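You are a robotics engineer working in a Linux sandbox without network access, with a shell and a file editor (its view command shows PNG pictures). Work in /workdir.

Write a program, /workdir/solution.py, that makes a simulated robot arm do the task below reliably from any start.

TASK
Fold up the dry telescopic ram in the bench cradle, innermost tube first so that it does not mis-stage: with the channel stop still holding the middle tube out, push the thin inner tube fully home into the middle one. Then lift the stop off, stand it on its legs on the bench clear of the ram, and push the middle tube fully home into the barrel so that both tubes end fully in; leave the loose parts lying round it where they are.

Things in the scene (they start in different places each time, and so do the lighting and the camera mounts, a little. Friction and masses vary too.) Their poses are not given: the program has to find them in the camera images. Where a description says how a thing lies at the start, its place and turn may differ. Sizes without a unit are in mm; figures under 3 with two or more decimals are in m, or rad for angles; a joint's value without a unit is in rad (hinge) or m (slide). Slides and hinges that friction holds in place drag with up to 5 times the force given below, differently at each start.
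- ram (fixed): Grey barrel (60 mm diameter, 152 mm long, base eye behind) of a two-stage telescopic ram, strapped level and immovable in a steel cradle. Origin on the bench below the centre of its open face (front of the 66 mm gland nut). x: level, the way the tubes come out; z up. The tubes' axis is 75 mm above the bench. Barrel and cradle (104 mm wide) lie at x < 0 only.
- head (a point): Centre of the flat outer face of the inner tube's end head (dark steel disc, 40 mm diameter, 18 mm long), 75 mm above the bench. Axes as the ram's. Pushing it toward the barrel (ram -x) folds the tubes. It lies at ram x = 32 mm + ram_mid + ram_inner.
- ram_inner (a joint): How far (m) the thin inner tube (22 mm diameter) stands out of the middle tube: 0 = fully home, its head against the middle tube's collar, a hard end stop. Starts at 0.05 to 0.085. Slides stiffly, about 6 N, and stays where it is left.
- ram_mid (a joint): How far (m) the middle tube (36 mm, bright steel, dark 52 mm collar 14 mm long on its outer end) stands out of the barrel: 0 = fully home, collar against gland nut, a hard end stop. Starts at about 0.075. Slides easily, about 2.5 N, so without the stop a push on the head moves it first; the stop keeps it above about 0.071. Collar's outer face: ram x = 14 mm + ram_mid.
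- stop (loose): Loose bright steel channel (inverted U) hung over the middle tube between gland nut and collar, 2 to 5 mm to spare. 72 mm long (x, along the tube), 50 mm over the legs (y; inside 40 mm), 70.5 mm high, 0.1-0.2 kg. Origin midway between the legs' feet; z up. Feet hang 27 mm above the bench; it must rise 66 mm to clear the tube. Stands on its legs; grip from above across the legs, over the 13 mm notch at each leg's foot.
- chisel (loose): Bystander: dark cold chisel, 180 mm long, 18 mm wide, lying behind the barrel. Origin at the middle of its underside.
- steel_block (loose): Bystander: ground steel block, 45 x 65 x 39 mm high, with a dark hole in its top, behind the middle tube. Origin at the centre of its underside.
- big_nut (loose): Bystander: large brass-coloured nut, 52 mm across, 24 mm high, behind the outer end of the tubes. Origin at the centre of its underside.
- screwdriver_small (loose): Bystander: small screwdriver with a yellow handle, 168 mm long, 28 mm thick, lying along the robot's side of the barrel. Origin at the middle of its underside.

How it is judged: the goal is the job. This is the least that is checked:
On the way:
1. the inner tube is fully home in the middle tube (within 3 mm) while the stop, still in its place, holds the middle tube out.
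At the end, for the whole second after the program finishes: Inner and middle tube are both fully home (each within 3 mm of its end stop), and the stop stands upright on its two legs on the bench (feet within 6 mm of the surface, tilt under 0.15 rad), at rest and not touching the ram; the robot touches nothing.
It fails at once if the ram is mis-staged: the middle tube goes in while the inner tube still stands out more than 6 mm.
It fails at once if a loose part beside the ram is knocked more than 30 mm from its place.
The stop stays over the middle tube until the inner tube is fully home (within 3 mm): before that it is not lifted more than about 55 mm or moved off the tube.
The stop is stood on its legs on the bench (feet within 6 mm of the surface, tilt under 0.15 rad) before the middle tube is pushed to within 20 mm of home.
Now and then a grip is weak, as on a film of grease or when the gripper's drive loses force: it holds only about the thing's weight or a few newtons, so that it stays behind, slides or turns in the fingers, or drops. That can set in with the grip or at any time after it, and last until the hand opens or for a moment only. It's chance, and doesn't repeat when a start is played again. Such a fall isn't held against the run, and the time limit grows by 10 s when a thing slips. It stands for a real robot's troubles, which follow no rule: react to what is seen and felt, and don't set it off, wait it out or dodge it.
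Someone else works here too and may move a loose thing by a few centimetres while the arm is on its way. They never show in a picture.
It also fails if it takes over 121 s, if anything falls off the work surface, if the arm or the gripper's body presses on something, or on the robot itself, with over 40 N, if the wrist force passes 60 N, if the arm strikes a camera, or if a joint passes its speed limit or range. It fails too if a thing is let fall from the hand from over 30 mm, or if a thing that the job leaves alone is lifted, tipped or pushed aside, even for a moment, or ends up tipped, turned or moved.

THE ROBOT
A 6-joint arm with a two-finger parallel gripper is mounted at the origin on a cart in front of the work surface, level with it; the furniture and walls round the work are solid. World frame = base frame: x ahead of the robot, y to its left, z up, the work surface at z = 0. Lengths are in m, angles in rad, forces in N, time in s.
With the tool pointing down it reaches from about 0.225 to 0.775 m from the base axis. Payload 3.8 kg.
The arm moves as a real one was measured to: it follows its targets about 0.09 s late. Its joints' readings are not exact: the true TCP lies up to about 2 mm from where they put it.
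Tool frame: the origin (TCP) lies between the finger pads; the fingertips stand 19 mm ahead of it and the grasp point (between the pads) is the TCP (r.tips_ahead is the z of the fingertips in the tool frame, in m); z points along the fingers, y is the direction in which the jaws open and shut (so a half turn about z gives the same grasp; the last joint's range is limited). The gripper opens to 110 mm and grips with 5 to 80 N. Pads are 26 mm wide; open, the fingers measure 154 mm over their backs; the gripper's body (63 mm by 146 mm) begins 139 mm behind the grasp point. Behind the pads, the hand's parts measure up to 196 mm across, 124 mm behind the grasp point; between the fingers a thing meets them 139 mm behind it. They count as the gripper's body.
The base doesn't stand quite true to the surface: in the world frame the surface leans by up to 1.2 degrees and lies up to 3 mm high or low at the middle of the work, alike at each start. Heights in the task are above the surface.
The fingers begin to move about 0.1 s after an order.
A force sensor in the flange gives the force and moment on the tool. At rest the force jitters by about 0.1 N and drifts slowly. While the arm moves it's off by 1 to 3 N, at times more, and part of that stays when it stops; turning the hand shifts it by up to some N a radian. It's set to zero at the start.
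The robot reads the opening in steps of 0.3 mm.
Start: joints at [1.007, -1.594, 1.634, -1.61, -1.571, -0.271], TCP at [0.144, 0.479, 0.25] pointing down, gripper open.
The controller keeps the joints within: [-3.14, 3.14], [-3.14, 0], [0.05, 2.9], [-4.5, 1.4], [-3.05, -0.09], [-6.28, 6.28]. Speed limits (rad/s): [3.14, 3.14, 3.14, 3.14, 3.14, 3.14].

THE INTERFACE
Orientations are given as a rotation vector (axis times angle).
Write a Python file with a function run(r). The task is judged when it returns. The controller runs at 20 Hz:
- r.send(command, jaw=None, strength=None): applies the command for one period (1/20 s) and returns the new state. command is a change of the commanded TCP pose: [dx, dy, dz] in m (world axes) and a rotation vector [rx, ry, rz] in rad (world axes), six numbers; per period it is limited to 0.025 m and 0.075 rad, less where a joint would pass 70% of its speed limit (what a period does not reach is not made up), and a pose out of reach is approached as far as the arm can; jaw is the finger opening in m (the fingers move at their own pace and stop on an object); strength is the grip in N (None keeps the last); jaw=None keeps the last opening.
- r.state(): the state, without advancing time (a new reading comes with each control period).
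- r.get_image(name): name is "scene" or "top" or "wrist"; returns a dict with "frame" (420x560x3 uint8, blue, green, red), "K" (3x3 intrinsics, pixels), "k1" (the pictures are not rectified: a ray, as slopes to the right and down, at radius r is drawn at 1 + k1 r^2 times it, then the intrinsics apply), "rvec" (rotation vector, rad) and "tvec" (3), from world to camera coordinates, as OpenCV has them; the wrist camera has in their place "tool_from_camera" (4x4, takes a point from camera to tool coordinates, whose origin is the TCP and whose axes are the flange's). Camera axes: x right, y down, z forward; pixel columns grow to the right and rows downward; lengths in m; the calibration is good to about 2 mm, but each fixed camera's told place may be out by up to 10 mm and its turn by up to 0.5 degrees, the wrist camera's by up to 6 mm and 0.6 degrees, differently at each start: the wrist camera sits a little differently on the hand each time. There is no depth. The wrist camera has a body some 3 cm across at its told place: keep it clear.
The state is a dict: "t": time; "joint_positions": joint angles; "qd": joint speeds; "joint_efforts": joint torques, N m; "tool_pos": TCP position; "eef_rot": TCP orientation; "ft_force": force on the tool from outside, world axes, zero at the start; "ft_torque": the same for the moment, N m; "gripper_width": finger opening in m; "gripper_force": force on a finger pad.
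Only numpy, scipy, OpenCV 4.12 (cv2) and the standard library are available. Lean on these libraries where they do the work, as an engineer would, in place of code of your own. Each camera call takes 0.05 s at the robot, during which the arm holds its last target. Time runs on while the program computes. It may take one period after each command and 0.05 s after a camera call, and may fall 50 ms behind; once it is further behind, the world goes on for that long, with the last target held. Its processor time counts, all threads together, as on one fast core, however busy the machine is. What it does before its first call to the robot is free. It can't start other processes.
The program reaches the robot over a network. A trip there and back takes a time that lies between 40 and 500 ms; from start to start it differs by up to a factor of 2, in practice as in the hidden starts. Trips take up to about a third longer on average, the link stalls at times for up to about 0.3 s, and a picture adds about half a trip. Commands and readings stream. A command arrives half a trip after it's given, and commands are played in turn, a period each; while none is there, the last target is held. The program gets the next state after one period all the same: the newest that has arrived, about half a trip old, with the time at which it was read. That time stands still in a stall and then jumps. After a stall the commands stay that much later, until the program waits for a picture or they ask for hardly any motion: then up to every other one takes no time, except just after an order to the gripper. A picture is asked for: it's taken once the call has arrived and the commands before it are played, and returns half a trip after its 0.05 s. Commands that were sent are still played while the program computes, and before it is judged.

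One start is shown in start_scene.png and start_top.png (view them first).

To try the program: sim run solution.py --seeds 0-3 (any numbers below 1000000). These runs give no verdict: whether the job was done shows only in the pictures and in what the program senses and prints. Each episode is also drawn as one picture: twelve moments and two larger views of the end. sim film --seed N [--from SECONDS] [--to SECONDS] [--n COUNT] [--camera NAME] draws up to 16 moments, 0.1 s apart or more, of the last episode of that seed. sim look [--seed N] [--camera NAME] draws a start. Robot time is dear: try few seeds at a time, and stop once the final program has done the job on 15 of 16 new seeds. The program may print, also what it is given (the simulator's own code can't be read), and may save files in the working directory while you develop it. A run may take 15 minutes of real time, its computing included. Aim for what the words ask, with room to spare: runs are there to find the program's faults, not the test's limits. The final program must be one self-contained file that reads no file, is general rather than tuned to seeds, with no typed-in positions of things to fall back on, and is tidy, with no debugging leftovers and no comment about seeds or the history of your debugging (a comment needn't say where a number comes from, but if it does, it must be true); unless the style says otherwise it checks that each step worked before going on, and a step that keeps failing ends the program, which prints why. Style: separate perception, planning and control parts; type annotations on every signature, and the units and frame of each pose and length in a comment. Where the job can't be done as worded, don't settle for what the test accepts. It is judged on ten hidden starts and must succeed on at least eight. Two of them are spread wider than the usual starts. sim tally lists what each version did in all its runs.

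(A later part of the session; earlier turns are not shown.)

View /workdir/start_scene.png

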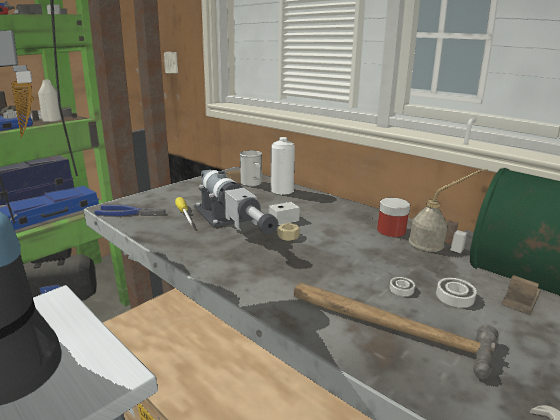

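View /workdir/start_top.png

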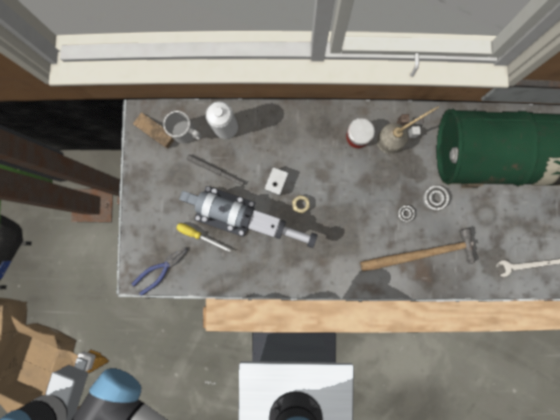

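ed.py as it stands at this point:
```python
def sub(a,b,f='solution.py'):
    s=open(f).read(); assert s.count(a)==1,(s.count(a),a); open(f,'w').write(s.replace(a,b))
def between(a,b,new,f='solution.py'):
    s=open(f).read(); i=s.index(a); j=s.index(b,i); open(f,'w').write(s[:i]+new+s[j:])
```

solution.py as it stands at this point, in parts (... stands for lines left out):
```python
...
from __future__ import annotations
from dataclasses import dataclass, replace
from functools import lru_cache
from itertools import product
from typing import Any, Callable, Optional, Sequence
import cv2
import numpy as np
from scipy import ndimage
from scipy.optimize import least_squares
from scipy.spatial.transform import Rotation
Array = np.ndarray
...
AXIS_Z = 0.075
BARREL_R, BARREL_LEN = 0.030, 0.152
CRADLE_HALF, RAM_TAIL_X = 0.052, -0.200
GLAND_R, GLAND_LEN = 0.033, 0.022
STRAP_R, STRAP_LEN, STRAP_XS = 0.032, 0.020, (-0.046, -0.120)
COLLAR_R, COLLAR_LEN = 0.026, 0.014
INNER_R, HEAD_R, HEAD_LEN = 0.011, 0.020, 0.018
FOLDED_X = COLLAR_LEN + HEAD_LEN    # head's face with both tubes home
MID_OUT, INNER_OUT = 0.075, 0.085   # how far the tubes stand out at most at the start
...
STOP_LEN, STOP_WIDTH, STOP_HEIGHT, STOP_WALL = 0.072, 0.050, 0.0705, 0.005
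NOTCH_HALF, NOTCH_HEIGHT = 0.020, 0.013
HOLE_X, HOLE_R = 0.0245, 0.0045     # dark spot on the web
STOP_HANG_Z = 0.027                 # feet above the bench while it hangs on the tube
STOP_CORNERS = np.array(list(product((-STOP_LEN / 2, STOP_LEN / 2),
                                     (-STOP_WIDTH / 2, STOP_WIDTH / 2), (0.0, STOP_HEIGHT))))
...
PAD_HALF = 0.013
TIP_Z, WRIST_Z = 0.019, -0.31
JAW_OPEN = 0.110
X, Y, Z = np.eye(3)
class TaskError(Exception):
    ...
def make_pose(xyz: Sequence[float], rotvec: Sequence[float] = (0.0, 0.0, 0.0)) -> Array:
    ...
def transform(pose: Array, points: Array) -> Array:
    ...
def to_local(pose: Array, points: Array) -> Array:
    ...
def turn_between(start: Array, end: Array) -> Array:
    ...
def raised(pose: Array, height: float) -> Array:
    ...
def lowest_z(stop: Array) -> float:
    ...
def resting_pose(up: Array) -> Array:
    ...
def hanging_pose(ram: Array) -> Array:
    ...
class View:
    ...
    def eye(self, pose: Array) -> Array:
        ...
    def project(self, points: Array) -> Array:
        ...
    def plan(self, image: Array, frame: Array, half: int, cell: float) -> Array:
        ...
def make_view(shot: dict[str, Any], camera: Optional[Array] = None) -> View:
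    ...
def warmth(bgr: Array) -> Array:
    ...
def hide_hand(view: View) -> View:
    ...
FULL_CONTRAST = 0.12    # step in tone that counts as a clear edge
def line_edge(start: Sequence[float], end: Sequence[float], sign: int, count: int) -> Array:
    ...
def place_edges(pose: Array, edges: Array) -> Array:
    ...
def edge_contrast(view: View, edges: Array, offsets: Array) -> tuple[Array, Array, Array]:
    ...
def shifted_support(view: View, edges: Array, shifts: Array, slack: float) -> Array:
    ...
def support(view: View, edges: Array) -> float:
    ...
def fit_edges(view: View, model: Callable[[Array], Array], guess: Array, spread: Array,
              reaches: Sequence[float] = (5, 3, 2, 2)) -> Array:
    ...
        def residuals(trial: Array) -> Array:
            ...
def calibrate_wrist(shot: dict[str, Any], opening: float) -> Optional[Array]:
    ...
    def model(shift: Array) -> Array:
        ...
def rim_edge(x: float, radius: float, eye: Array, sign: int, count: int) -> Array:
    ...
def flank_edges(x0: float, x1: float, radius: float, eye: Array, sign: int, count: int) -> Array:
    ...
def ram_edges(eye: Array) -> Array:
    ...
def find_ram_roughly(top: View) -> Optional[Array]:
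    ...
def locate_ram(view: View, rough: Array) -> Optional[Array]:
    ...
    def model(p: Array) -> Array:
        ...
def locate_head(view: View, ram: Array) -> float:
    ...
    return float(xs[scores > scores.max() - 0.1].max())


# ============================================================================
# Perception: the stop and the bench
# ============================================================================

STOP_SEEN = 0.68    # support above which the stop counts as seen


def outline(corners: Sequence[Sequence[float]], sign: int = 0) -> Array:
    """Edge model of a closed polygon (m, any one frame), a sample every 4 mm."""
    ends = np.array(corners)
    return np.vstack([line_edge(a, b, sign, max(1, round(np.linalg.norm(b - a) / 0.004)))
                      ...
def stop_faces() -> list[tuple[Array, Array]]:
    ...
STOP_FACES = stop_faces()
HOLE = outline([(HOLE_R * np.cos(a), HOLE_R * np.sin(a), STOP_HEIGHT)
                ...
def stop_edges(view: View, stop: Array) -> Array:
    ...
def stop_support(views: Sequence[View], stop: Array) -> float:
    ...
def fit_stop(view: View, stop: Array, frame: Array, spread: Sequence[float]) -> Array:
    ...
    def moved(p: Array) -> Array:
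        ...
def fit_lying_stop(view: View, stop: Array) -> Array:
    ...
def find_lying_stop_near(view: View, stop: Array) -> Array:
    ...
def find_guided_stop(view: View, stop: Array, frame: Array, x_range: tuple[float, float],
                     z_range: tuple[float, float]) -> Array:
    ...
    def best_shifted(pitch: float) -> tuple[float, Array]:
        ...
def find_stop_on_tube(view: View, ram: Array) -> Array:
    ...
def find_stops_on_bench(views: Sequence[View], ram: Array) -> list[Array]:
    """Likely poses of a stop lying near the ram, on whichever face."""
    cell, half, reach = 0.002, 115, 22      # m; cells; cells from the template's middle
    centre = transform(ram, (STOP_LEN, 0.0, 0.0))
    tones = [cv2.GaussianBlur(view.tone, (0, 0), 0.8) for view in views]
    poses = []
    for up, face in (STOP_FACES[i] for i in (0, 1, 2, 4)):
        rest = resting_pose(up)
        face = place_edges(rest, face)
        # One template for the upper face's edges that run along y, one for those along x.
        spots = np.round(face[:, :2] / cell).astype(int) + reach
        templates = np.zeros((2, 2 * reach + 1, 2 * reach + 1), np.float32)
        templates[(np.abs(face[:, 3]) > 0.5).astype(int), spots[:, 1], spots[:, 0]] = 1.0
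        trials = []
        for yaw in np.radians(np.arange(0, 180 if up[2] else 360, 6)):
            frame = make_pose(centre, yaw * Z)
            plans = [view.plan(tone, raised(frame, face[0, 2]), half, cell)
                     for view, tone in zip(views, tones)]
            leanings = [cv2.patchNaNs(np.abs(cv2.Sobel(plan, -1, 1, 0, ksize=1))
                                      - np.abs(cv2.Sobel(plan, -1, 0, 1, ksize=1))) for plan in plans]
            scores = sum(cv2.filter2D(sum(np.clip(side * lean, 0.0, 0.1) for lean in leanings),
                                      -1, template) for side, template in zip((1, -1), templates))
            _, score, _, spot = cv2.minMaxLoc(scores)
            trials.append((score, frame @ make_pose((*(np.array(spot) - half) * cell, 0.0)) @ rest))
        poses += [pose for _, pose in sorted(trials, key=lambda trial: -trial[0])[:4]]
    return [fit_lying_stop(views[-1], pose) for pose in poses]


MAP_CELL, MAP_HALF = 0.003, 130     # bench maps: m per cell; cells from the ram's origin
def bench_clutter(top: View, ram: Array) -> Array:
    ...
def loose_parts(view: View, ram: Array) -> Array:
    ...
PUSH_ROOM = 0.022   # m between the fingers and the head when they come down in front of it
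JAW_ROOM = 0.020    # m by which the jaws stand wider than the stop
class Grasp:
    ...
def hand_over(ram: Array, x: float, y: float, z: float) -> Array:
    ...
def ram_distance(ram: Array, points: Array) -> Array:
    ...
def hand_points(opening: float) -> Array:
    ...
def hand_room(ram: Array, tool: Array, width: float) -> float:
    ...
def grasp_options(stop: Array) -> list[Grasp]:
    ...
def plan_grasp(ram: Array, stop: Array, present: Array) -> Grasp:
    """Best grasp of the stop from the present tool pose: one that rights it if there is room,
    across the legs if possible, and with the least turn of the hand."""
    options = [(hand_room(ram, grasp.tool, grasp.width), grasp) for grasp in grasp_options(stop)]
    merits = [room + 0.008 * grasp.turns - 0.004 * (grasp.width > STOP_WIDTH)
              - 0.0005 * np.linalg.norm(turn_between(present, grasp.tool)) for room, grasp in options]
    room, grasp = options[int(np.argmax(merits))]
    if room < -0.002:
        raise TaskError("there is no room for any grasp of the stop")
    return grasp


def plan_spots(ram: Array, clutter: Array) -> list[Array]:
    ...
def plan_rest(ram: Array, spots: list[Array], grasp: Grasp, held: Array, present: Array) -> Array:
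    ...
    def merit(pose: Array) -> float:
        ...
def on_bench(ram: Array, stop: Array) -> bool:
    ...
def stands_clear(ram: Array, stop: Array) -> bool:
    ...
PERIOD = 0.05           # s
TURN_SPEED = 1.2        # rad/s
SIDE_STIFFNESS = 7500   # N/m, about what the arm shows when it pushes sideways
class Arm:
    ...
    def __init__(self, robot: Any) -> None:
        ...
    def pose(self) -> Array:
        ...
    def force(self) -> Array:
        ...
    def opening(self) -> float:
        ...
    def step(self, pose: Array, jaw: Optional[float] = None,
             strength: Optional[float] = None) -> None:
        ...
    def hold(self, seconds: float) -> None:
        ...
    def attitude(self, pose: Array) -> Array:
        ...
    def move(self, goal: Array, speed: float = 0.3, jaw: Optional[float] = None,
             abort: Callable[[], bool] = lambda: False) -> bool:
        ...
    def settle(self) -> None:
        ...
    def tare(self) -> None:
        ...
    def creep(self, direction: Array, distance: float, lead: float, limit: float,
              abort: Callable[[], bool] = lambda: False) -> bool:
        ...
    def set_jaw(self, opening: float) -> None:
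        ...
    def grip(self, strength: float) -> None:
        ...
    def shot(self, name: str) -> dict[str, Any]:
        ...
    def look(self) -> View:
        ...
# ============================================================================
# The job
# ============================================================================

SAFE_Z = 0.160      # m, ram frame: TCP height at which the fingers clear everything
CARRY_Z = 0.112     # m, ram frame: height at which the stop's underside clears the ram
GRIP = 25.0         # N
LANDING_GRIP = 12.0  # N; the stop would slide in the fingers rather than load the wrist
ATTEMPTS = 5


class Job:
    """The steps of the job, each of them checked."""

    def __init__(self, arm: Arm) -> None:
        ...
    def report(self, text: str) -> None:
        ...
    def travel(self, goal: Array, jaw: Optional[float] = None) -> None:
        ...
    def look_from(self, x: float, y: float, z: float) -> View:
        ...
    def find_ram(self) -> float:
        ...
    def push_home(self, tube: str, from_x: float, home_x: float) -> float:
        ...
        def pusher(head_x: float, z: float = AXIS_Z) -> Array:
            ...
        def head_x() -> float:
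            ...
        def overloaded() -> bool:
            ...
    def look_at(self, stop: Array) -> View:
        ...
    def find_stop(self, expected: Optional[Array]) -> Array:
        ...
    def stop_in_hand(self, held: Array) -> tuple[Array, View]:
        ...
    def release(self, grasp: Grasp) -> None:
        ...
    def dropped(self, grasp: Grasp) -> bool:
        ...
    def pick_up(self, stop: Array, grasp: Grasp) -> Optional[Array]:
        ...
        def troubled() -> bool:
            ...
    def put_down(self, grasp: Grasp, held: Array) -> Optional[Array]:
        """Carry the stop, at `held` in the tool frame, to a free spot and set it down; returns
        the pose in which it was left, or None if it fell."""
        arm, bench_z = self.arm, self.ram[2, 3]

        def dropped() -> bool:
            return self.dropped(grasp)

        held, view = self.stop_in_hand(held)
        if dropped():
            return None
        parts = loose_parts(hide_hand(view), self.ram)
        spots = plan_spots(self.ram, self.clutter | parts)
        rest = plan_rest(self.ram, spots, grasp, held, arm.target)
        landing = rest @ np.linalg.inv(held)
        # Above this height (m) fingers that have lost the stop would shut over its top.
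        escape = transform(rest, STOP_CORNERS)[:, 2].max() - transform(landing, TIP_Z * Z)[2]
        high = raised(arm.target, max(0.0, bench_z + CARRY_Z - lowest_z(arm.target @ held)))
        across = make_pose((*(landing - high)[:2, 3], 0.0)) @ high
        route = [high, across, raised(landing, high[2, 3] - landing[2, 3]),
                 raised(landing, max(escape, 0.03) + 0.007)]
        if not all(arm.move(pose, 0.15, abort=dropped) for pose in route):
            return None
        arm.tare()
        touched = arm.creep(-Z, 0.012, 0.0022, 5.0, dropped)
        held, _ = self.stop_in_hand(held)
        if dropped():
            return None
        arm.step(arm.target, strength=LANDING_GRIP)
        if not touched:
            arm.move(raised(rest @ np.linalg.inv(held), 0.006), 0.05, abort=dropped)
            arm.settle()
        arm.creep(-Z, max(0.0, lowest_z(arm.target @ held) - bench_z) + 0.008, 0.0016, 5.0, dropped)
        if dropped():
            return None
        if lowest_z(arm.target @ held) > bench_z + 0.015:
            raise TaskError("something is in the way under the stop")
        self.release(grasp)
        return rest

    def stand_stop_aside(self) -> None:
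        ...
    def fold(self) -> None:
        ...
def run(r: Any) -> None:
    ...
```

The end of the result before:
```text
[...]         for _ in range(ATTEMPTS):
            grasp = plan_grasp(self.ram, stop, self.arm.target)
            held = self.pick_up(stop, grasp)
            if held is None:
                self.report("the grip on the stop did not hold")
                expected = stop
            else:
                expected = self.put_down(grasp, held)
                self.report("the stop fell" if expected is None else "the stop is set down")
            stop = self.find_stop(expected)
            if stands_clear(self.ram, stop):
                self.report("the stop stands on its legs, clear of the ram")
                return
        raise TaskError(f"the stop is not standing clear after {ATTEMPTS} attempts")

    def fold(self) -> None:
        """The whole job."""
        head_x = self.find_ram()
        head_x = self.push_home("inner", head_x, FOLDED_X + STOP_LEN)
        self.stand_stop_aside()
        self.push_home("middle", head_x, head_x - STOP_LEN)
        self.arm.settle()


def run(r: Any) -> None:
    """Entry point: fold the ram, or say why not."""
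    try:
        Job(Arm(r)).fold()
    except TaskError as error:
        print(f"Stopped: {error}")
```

```bash
cd /workdir; python3 - <<'E'
from ed import *
sub('''            leanings = [cv2.patchNaNs(np.abs(cv2.Sobel(plan, -1, 1, 0, ksize=1))
                                      - np.abs(cv2.Sobel(plan, -1, 0, 1, ksize=1))) for plan in plans]
''','''            # Positive on edges that run along y, negative on those along x.
            leanings = [cv2.patchNaNs(np.abs(cv2.Sobel(plan, -1, 1, 0, ksize=1))
                                      - np.abs(cv2.Sobel(plan, -1, 0, 1, ksize=1)))
                        for plan in plans]
''')
sub('''turn_between(present, grasp.tool)) for room, grasp in options]''','''turn_between(present, grasp.tool))
              for room, grasp in options]''')
sub("LANDING_GRIP = 12.0  # N; the stop would slide in the fingers rather than load the wrist","SOFT_GRIP = 12.0    # N, for landing: the stop slides in the fingers rather than load the wrist")
sub("strength=LANDING_GRIP","strength=SOFT_GRIP")
sub("STOP_SEEN = 0.68    # support","STOP_SEEN = 0.68    # support")
E
sim run solution.py --seeds 100-107
```

```text
seed 100: ran (49.43 s, 1.07 s of it while the program computed)
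  peaks (forces smoothed over 0.04 s; joint_speed as a share of its limit): {'wrist_N': 29.92, 'joint_speed': 0.21}
  printed:
     15.0 s  inner tube home: drag 13 N, end stop -0.9 mm from where it was expected
     34.9 s  the stop is set down
     36.8 s  the stop stands on its legs, clear of the ram
     47.3 s  middle tube home: drag 13 N, end stop -0.0 mm from where it was expected
seed 101: ran (56.36 s, 1.04 s of it while the program computed)
  peaks (forces smoothed over 0.04 s; joint_speed as a share of its limit): {'wrist_N': 22.72, 'joint_speed': 0.27}
  printed:
     17.7 s  inner tube home: drag 10 N, end stop -2.3 mm from where it was expected
     40.9 s  the stop is set down
     43.1 s  the stop stands on its legs, clear of the ram
     53.7 s  middle tube home: drag 7 N, end stop -0.5 mm from where it was expected
seed 102: ran (53.32 s, 1.06 s of it while the program computed)
  peaks (forces smoothed over 0.04 s; joint_speed as a share of its limit): {'wrist_N': 27.5, 'joint_speed': 0.3}
  printed:
     15.8 s  inner tube home: drag 13 N, end stop -1.6 mm from where it was expected
     38.0 s  the stop is set down
     40.2 s  the stop stands on its legs, clear of the ram
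     51.0 s  middle tube home: drag 9 N, end stop +0.1 mm from where it was expected
seed 103: ran (45.64 s, 1.06 s of it while the program computed)
  peaks (forces smoothed over 0.04 s; joint_speed as a share of its limit): {'wrist_N': 27.79, 'joint_speed': 0.31}
  printed:
     14.4 s  inner tube home: drag 13 N, end stop -1.9 mm from where it was expected
     31.9 s  the stop is set down
     33.8 s  the stop stands on its legs, clear of the ram
     43.6 s  middle tube home: drag 5 N, end stop -0.3 mm from where it was expected
seed 104: ran (53.49 s, 1.02 s of it while the program computed)
  peaks (forces smoothed over 0.04 s; joint_speed as a share of its limit): {'wrist_N': 28.9, 'joint_speed': 0.23}
  printed:
     16.0 s  inner tube home: drag 13 N, end stop -0.6 mm from where it was expected
     38.4 s  the stop is set down
     40.5 s  the stop stands on its legs, clear of the ram
     51.0 s  middle tube home: drag 4 N, end stop -0.3 mm from where it was expected
seed 105: ran (48.92 s, 1.06 s of it while the program computed)
  peaks (forces smoothed over 0.04 s; joint_speed as a share of its limit): {'wrist_N': 24.54, 'joint_speed': 0.25}
  printed:
     15.0 s  inner tube home: drag 13 N, end stop -1.3 mm from where it was expected
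     34.7 s  the stop is set down
     36.6 s  the stop stands on its legs, clear of the ram
     46.8 s  middle tube home: drag 4 N, end stop -0.3 mm from where it was expected
seed 106: ran (47.21 s, 1.04 s of it while the program computed)
  peaks (forces smoothed over 0.04 s; joint_speed as a share of its limit): {'wrist_N': 25.48, 'joint_speed': 0.26}
  printed:
     14.3 s  inner tube home: drag 13 N, end stop -1.4 mm from where it was expected
     32.7 s  the stop is set down
     34.6 s  the stop stands on its legs, clear of the ram
     45.1 s  middle tube home: drag 10 N, end stop +0.1 mm from where it was expected
seed 107: ran (52.77 s, 1.05 s of it while the program computed)
  peaks (forces smoothed over 0.04 s; joint_speed as a share of its limit): {'wrist_N': 26.84, 'joint_speed': 0.29}
  printed:
     15.3 s  inner tube home: drag 13 N, end stop -1.3 mm from where it was expected
     38.1 s  the stop is set down
     40.0 s  the stop stands on its legs, clear of the ram
     50.4 s  middle tube home: drag 4 N, end stop +0.2 mm from where it was expected
seed 100 drawn, picture: /workdir/pics/film_23_100.png
seed 101 drawn, picture: /workdir/pics/film_23_101.png
seed 102 drawn, picture: /workdir/pics/film_23_102.png
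seed 103 drawn, picture: /workdir/pics/film_23_103.png
seed 104 drawn, picture: /workdir/pics/film_23_104.png
seed 105 drawn, picture: /workdir/pics/film_23_105.png
seed 106 drawn, picture: /workdir/pics/film_23_106.png
seed 107 drawn, picture: /workdir/pics/film_23_107.png
8 run
```

```bash
cd /workdir; cat > ends.py <<'E'
import cv2,numpy as np,sys
I=[cv2.resize(cv2.imread(f)[675:],None,fx=.8,fy=.8,interpolation=cv2.INTER_AREA) for f in sys.argv[1:]]
cv2.imwrite('m.png',np.vstack([np.hstack(I[i:i+2]) for i in range(0,len(I),2)]))
E
python3 ends.py pics/film_23_10[0-7].png
```

View /workdir/m.png

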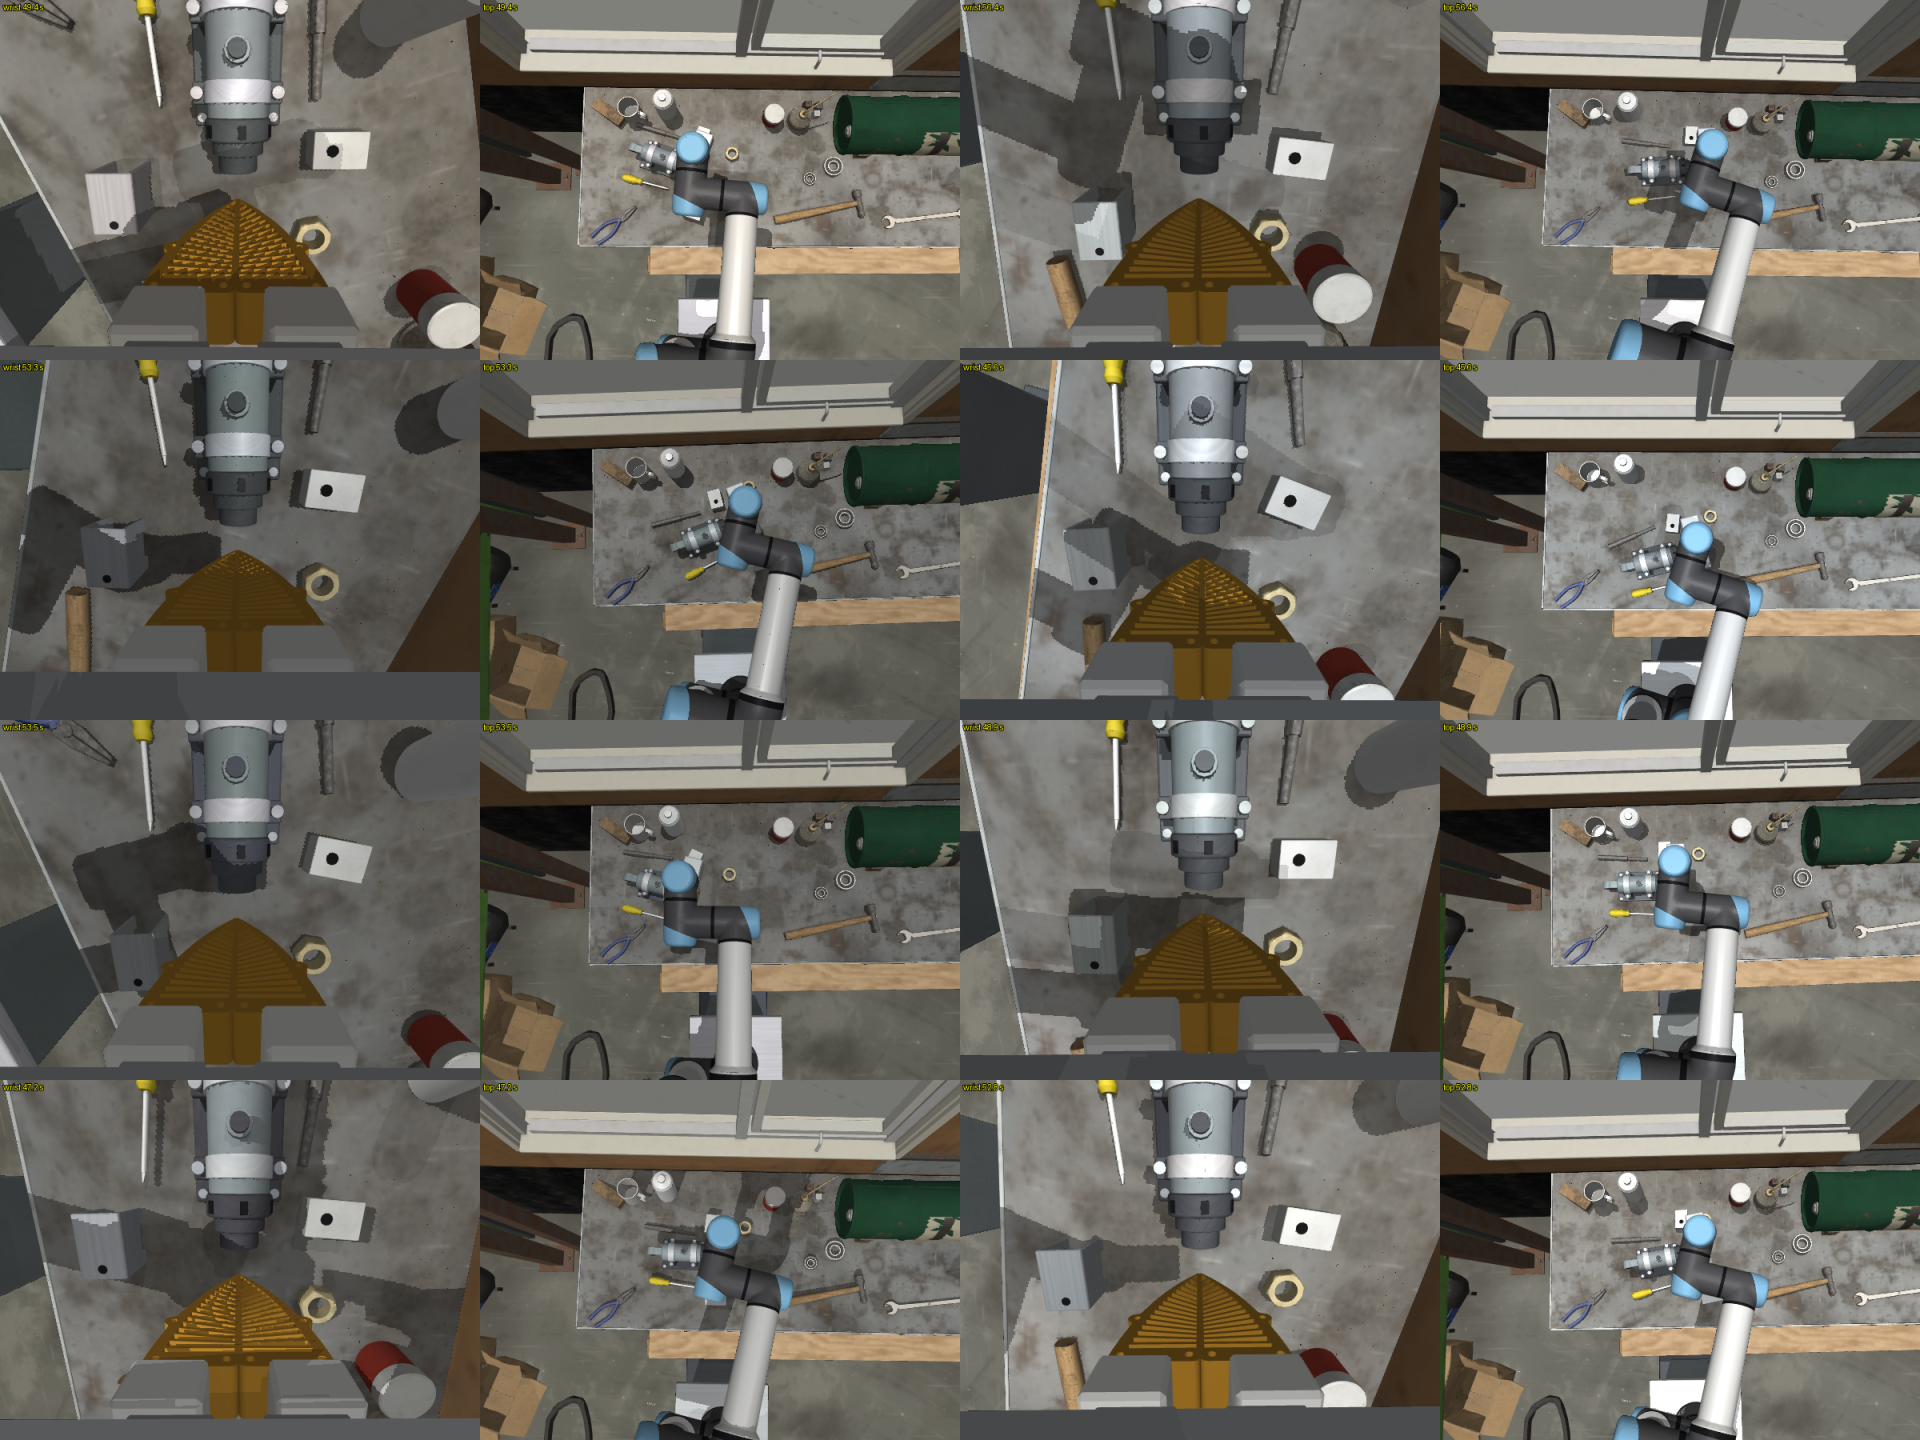

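```bash
cd /workdir; sim run solution.py --seeds 5108-5115 | grep -v drawn; python3 ends.py pics/film_*_51[01]?.png; sim tally
```

View /workdir/m.png

```text
seed 5108: ran (55.31 s, 1.05 s of it while the program computed)
  peaks (forces smoothed over 0.04 s; joint_speed as a share of its limit): {'wrist_N': 26.4, 'joint_speed': 0.28}
  printed:
     16.0 s  inner tube home: drag 13 N, end stop -2.7 mm from where it was expected
     39.6 s  the stop is set down
     41.7 s  the stop stands on its legs, clear of the ram
     52.9 s  middle tube home: drag 10 N, end stop +0.0 mm from where it was expected
seed 5109: ran (51.99 s, 1.05 s of it while the program computed)
  peaks (forces smoothed over 0.04 s; joint_speed as a share of its limit): {'wrist_N': 25.68, 'joint_speed': 0.28}
  printed:
     16.6 s  inner tube home: drag 13 N, end stop -1.6 mm from where it was expected
     37.3 s  the stop is set down
     39.4 s  the stop stands on its legs, clear of the ram
     49.7 s  middle tube home: drag 5 N, end stop +0.3 mm from where it was expected
seed 5110: ran (53.98 s, 1.06 s of it while the program computed)
  peaks (forces smoothed over 0.04 s; joint_speed as a share of its limit): {'wrist_N': 23.06, 'joint_speed': 0.47}
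  printed:
     16.0 s  inner tube home: drag 9 N, end stop -1.9 mm from where it was expected
     39.4 s  the stop is set down
     41.6 s  the stop stands on its legs, clear of the ram
     51.7 s  middle tube home: drag 5 N, end stop -0.5 mm from where it was expected
seed 5111: ran (47.82 s, 1.03 s of it while the program computed)
  peaks (forces smoothed over 0.04 s; joint_speed as a share of its limit): {'wrist_N': 21.88, 'joint_speed': 0.29}
  printed:
     15.0 s  inner tube home: drag 8 N, end stop -1.1 mm from where it was expected
     33.9 s  the stop is set down
     35.8 s  the stop stands on its legs, clear of the ram
     45.8 s  middle tube home: drag 4 N, end stop +0.1 mm from where it was expected
seed 5112: ran (49.47 s, 1.06 s of it while the program computed)
  peaks (forces smoothed over 0.04 s; joint_speed as a share of its limit): {'wrist_N': 21.4, 'joint_speed': 0.25}
  printed:
     15.2 s  inner tube home: drag 9 N, end stop -0.2 mm from where it was expected
     35.2 s  the stop is set down
     37.3 s  the stop stands on its legs, clear of the ram
     47.4 s  middle tube home: drag 7 N, end stop -0.6 mm from where it was expected
seed 5113: ran (49.48 s, 1.03 s of it while the program computed)
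  peaks (forces smoothed over 0.04 s; joint_speed as a share of its limit): {'wrist_N': 26.43, 'joint_speed': 0.28}
  printed:
     14.7 s  inner tube home: drag 12 N, end stop -1.3 mm from where it was expected
     35.1 s  the stop is set down
     37.0 s  the stop stands on its legs, clear of the ram
     47.4 s  middle tube home: drag 10 N, end stop -0.7 mm from where it was expected
seed 5114: ran (58.75 s, 1.33 s of it while the program computed)
  peaks (forces smoothed over 0.04 s; joint_speed as a share of its limit): {'wrist_N': 26.18, 'joint_speed': 0.27}
  printed:
     16.1 s  inner tube home: drag 13 N, end stop -1.5 mm from where it was expected
     24.1 s  the grip on the stop did not hold
     44.5 s  the stop is set down
     46.3 s  the stop stands on its legs, clear of the ram
     56.7 s  middle tube home: drag 7 N, end stop -0.4 mm from where it was expected
seed 5115: ran (46.69 s, 1.05 s of it while the program computed)
  peaks (forces smoothed over 0.04 s; joint_speed as a share of its limit): {'wrist_N': 25.0, 'joint_speed': 0.27}
  printed:
     14.8 s  inner tube home: drag 13 N, end stop -0.7 mm from where it was expected
     32.8 s  the stop is set down
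     34.6 s  the stop stands on its legs, clear of the ram
     44.6 s  middle tube home: drag 7 N, end stop -0.4 mm from where it was expected
8 run
version 1, probe.py: 1 runs, on seeds 0; peak wrist force 0 N, highest fall 0 mm, largest shift of a thing to be left alone 0 mm
version 2, probe.py: 2 runs, on seeds 0-1; peak wrist force 3 N, highest fall 0 mm, largest shift of a thing to be left alone 0 mm
version 3, dev.py: 2 runs, on seeds 2-3; peak wrist force 33 N, highest fall 0 mm, largest shift of a thing to be left alone 0 mm
version 4, dev.py: 4 runs, on seeds 4-7; peak wrist force 30 N, highest fall 0 mm, largest shift of a thing to be left alone 0 mm
version 5, dev_8.py: 1 runs, on seeds 8; peak wrist force 27 N, highest fall 8 mm, largest shift of a thing to be left alone 0 mm
version 6, dev_9.py: 1 runs, on seeds 9; peak wrist force 24 N, highest fall 5 mm, largest shift of a thing to be left alone 0 mm
version 7, dev_8.py: 1 runs, on seeds 8; peak wrist force 29 N, highest fall 10 mm, largest shift of a thing to be left alone 0 mm
version 8, dev_9.py: 1 runs, on seeds 9; peak wrist force 25 N, highest fall 10 mm, largest shift of a thing to be left alone 0 mm
version 9, dev_10.py: 1 runs, on seeds 10; peak wrist force 28 N, highest fall 4 mm, largest shift of a thing to be left alone 0 mm
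version 10, dev_11.py: 1 runs, on seeds 11; peak wrist force 24 N, highest fall 63 mm, largest shift of a thing to be left alone 3 mm
version 11, solution.py as it stands: 16 runs, on seeds 100-107,5108-5115; peak wrist force 30 N, highest fall 0 mm, largest shift of a thing to be left alone 0 mm
```

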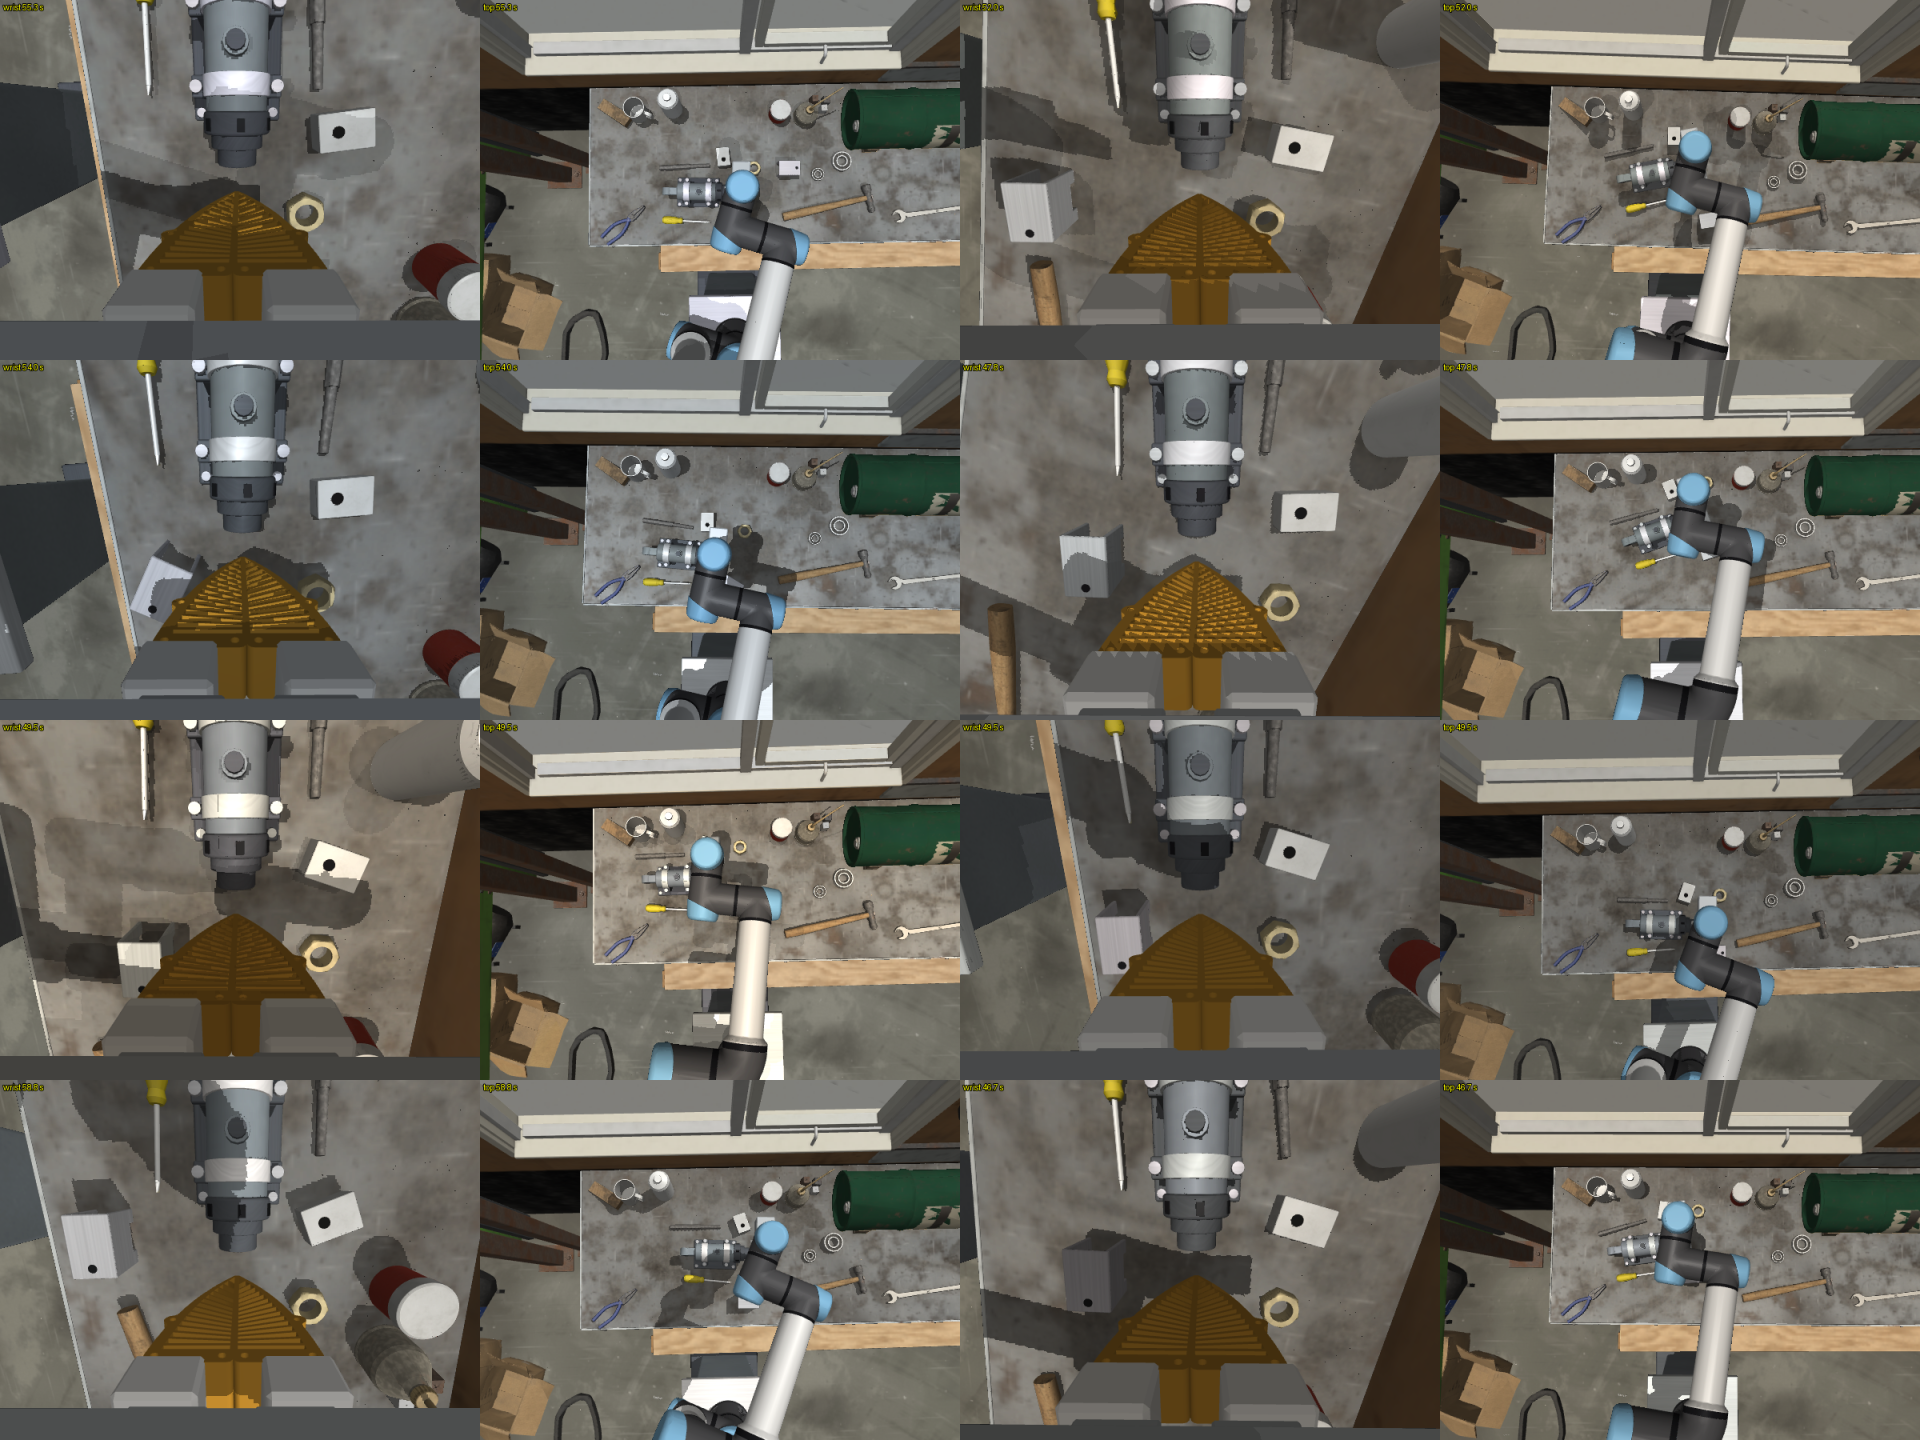

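```bash
cd /workdir; sim film --seed 5110 --from 22 --to 41 --n 16 --camera wrist; mkdir -p dev; mv dev*.py p_*.py probe*.py t[0-9].py u.py ed.py pl.py sh.py rec.py drop.py ends.py m*.png s[01].png d dev/; rm -rf __pycache__; ls; grep -nE "open\(|pickle|seed" solution.py; cp $(ls -t pics/* | head -1) dev/last.png
```

View /workdir/dev/last.png

```text
picture: /workdir/pics/part_0_5110.png
dev
pics
solution.py
start_scene.png
start_top.png
```

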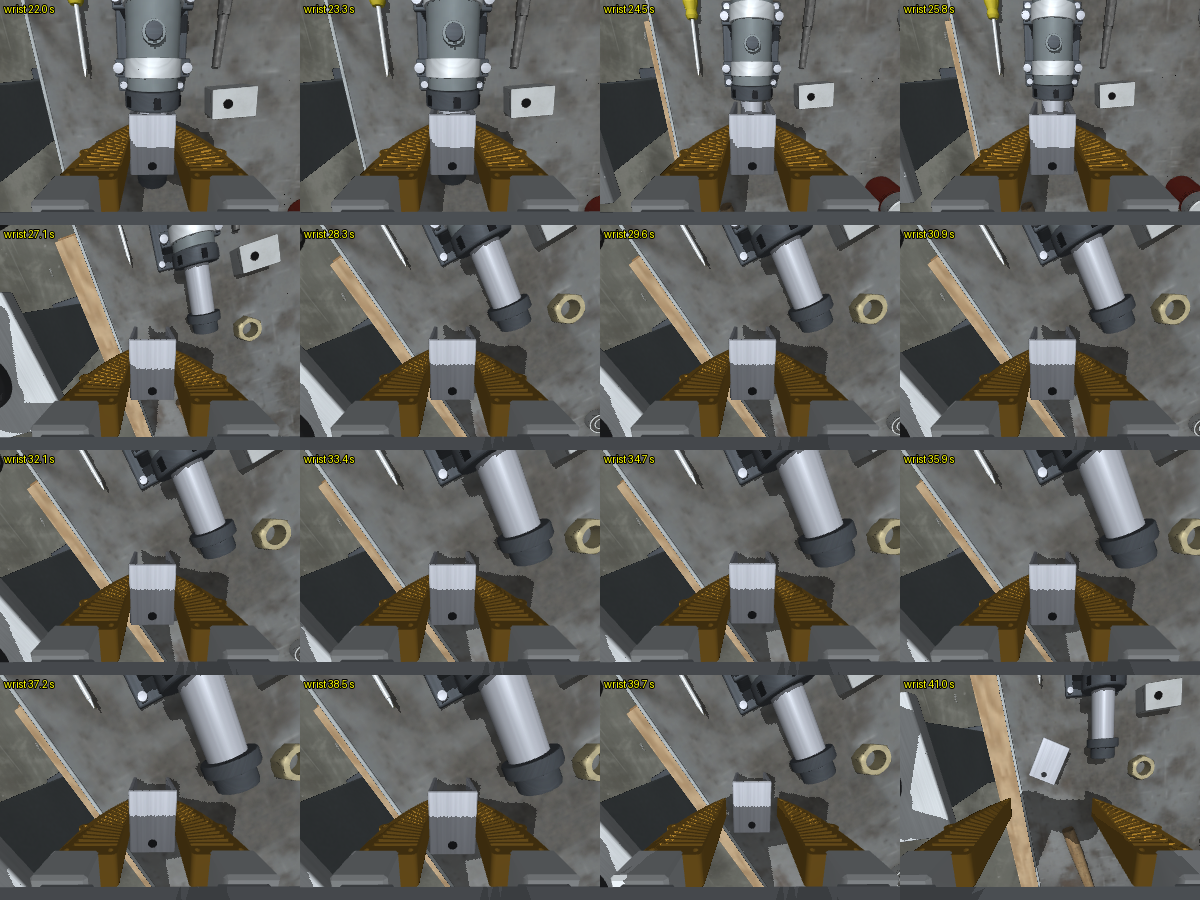

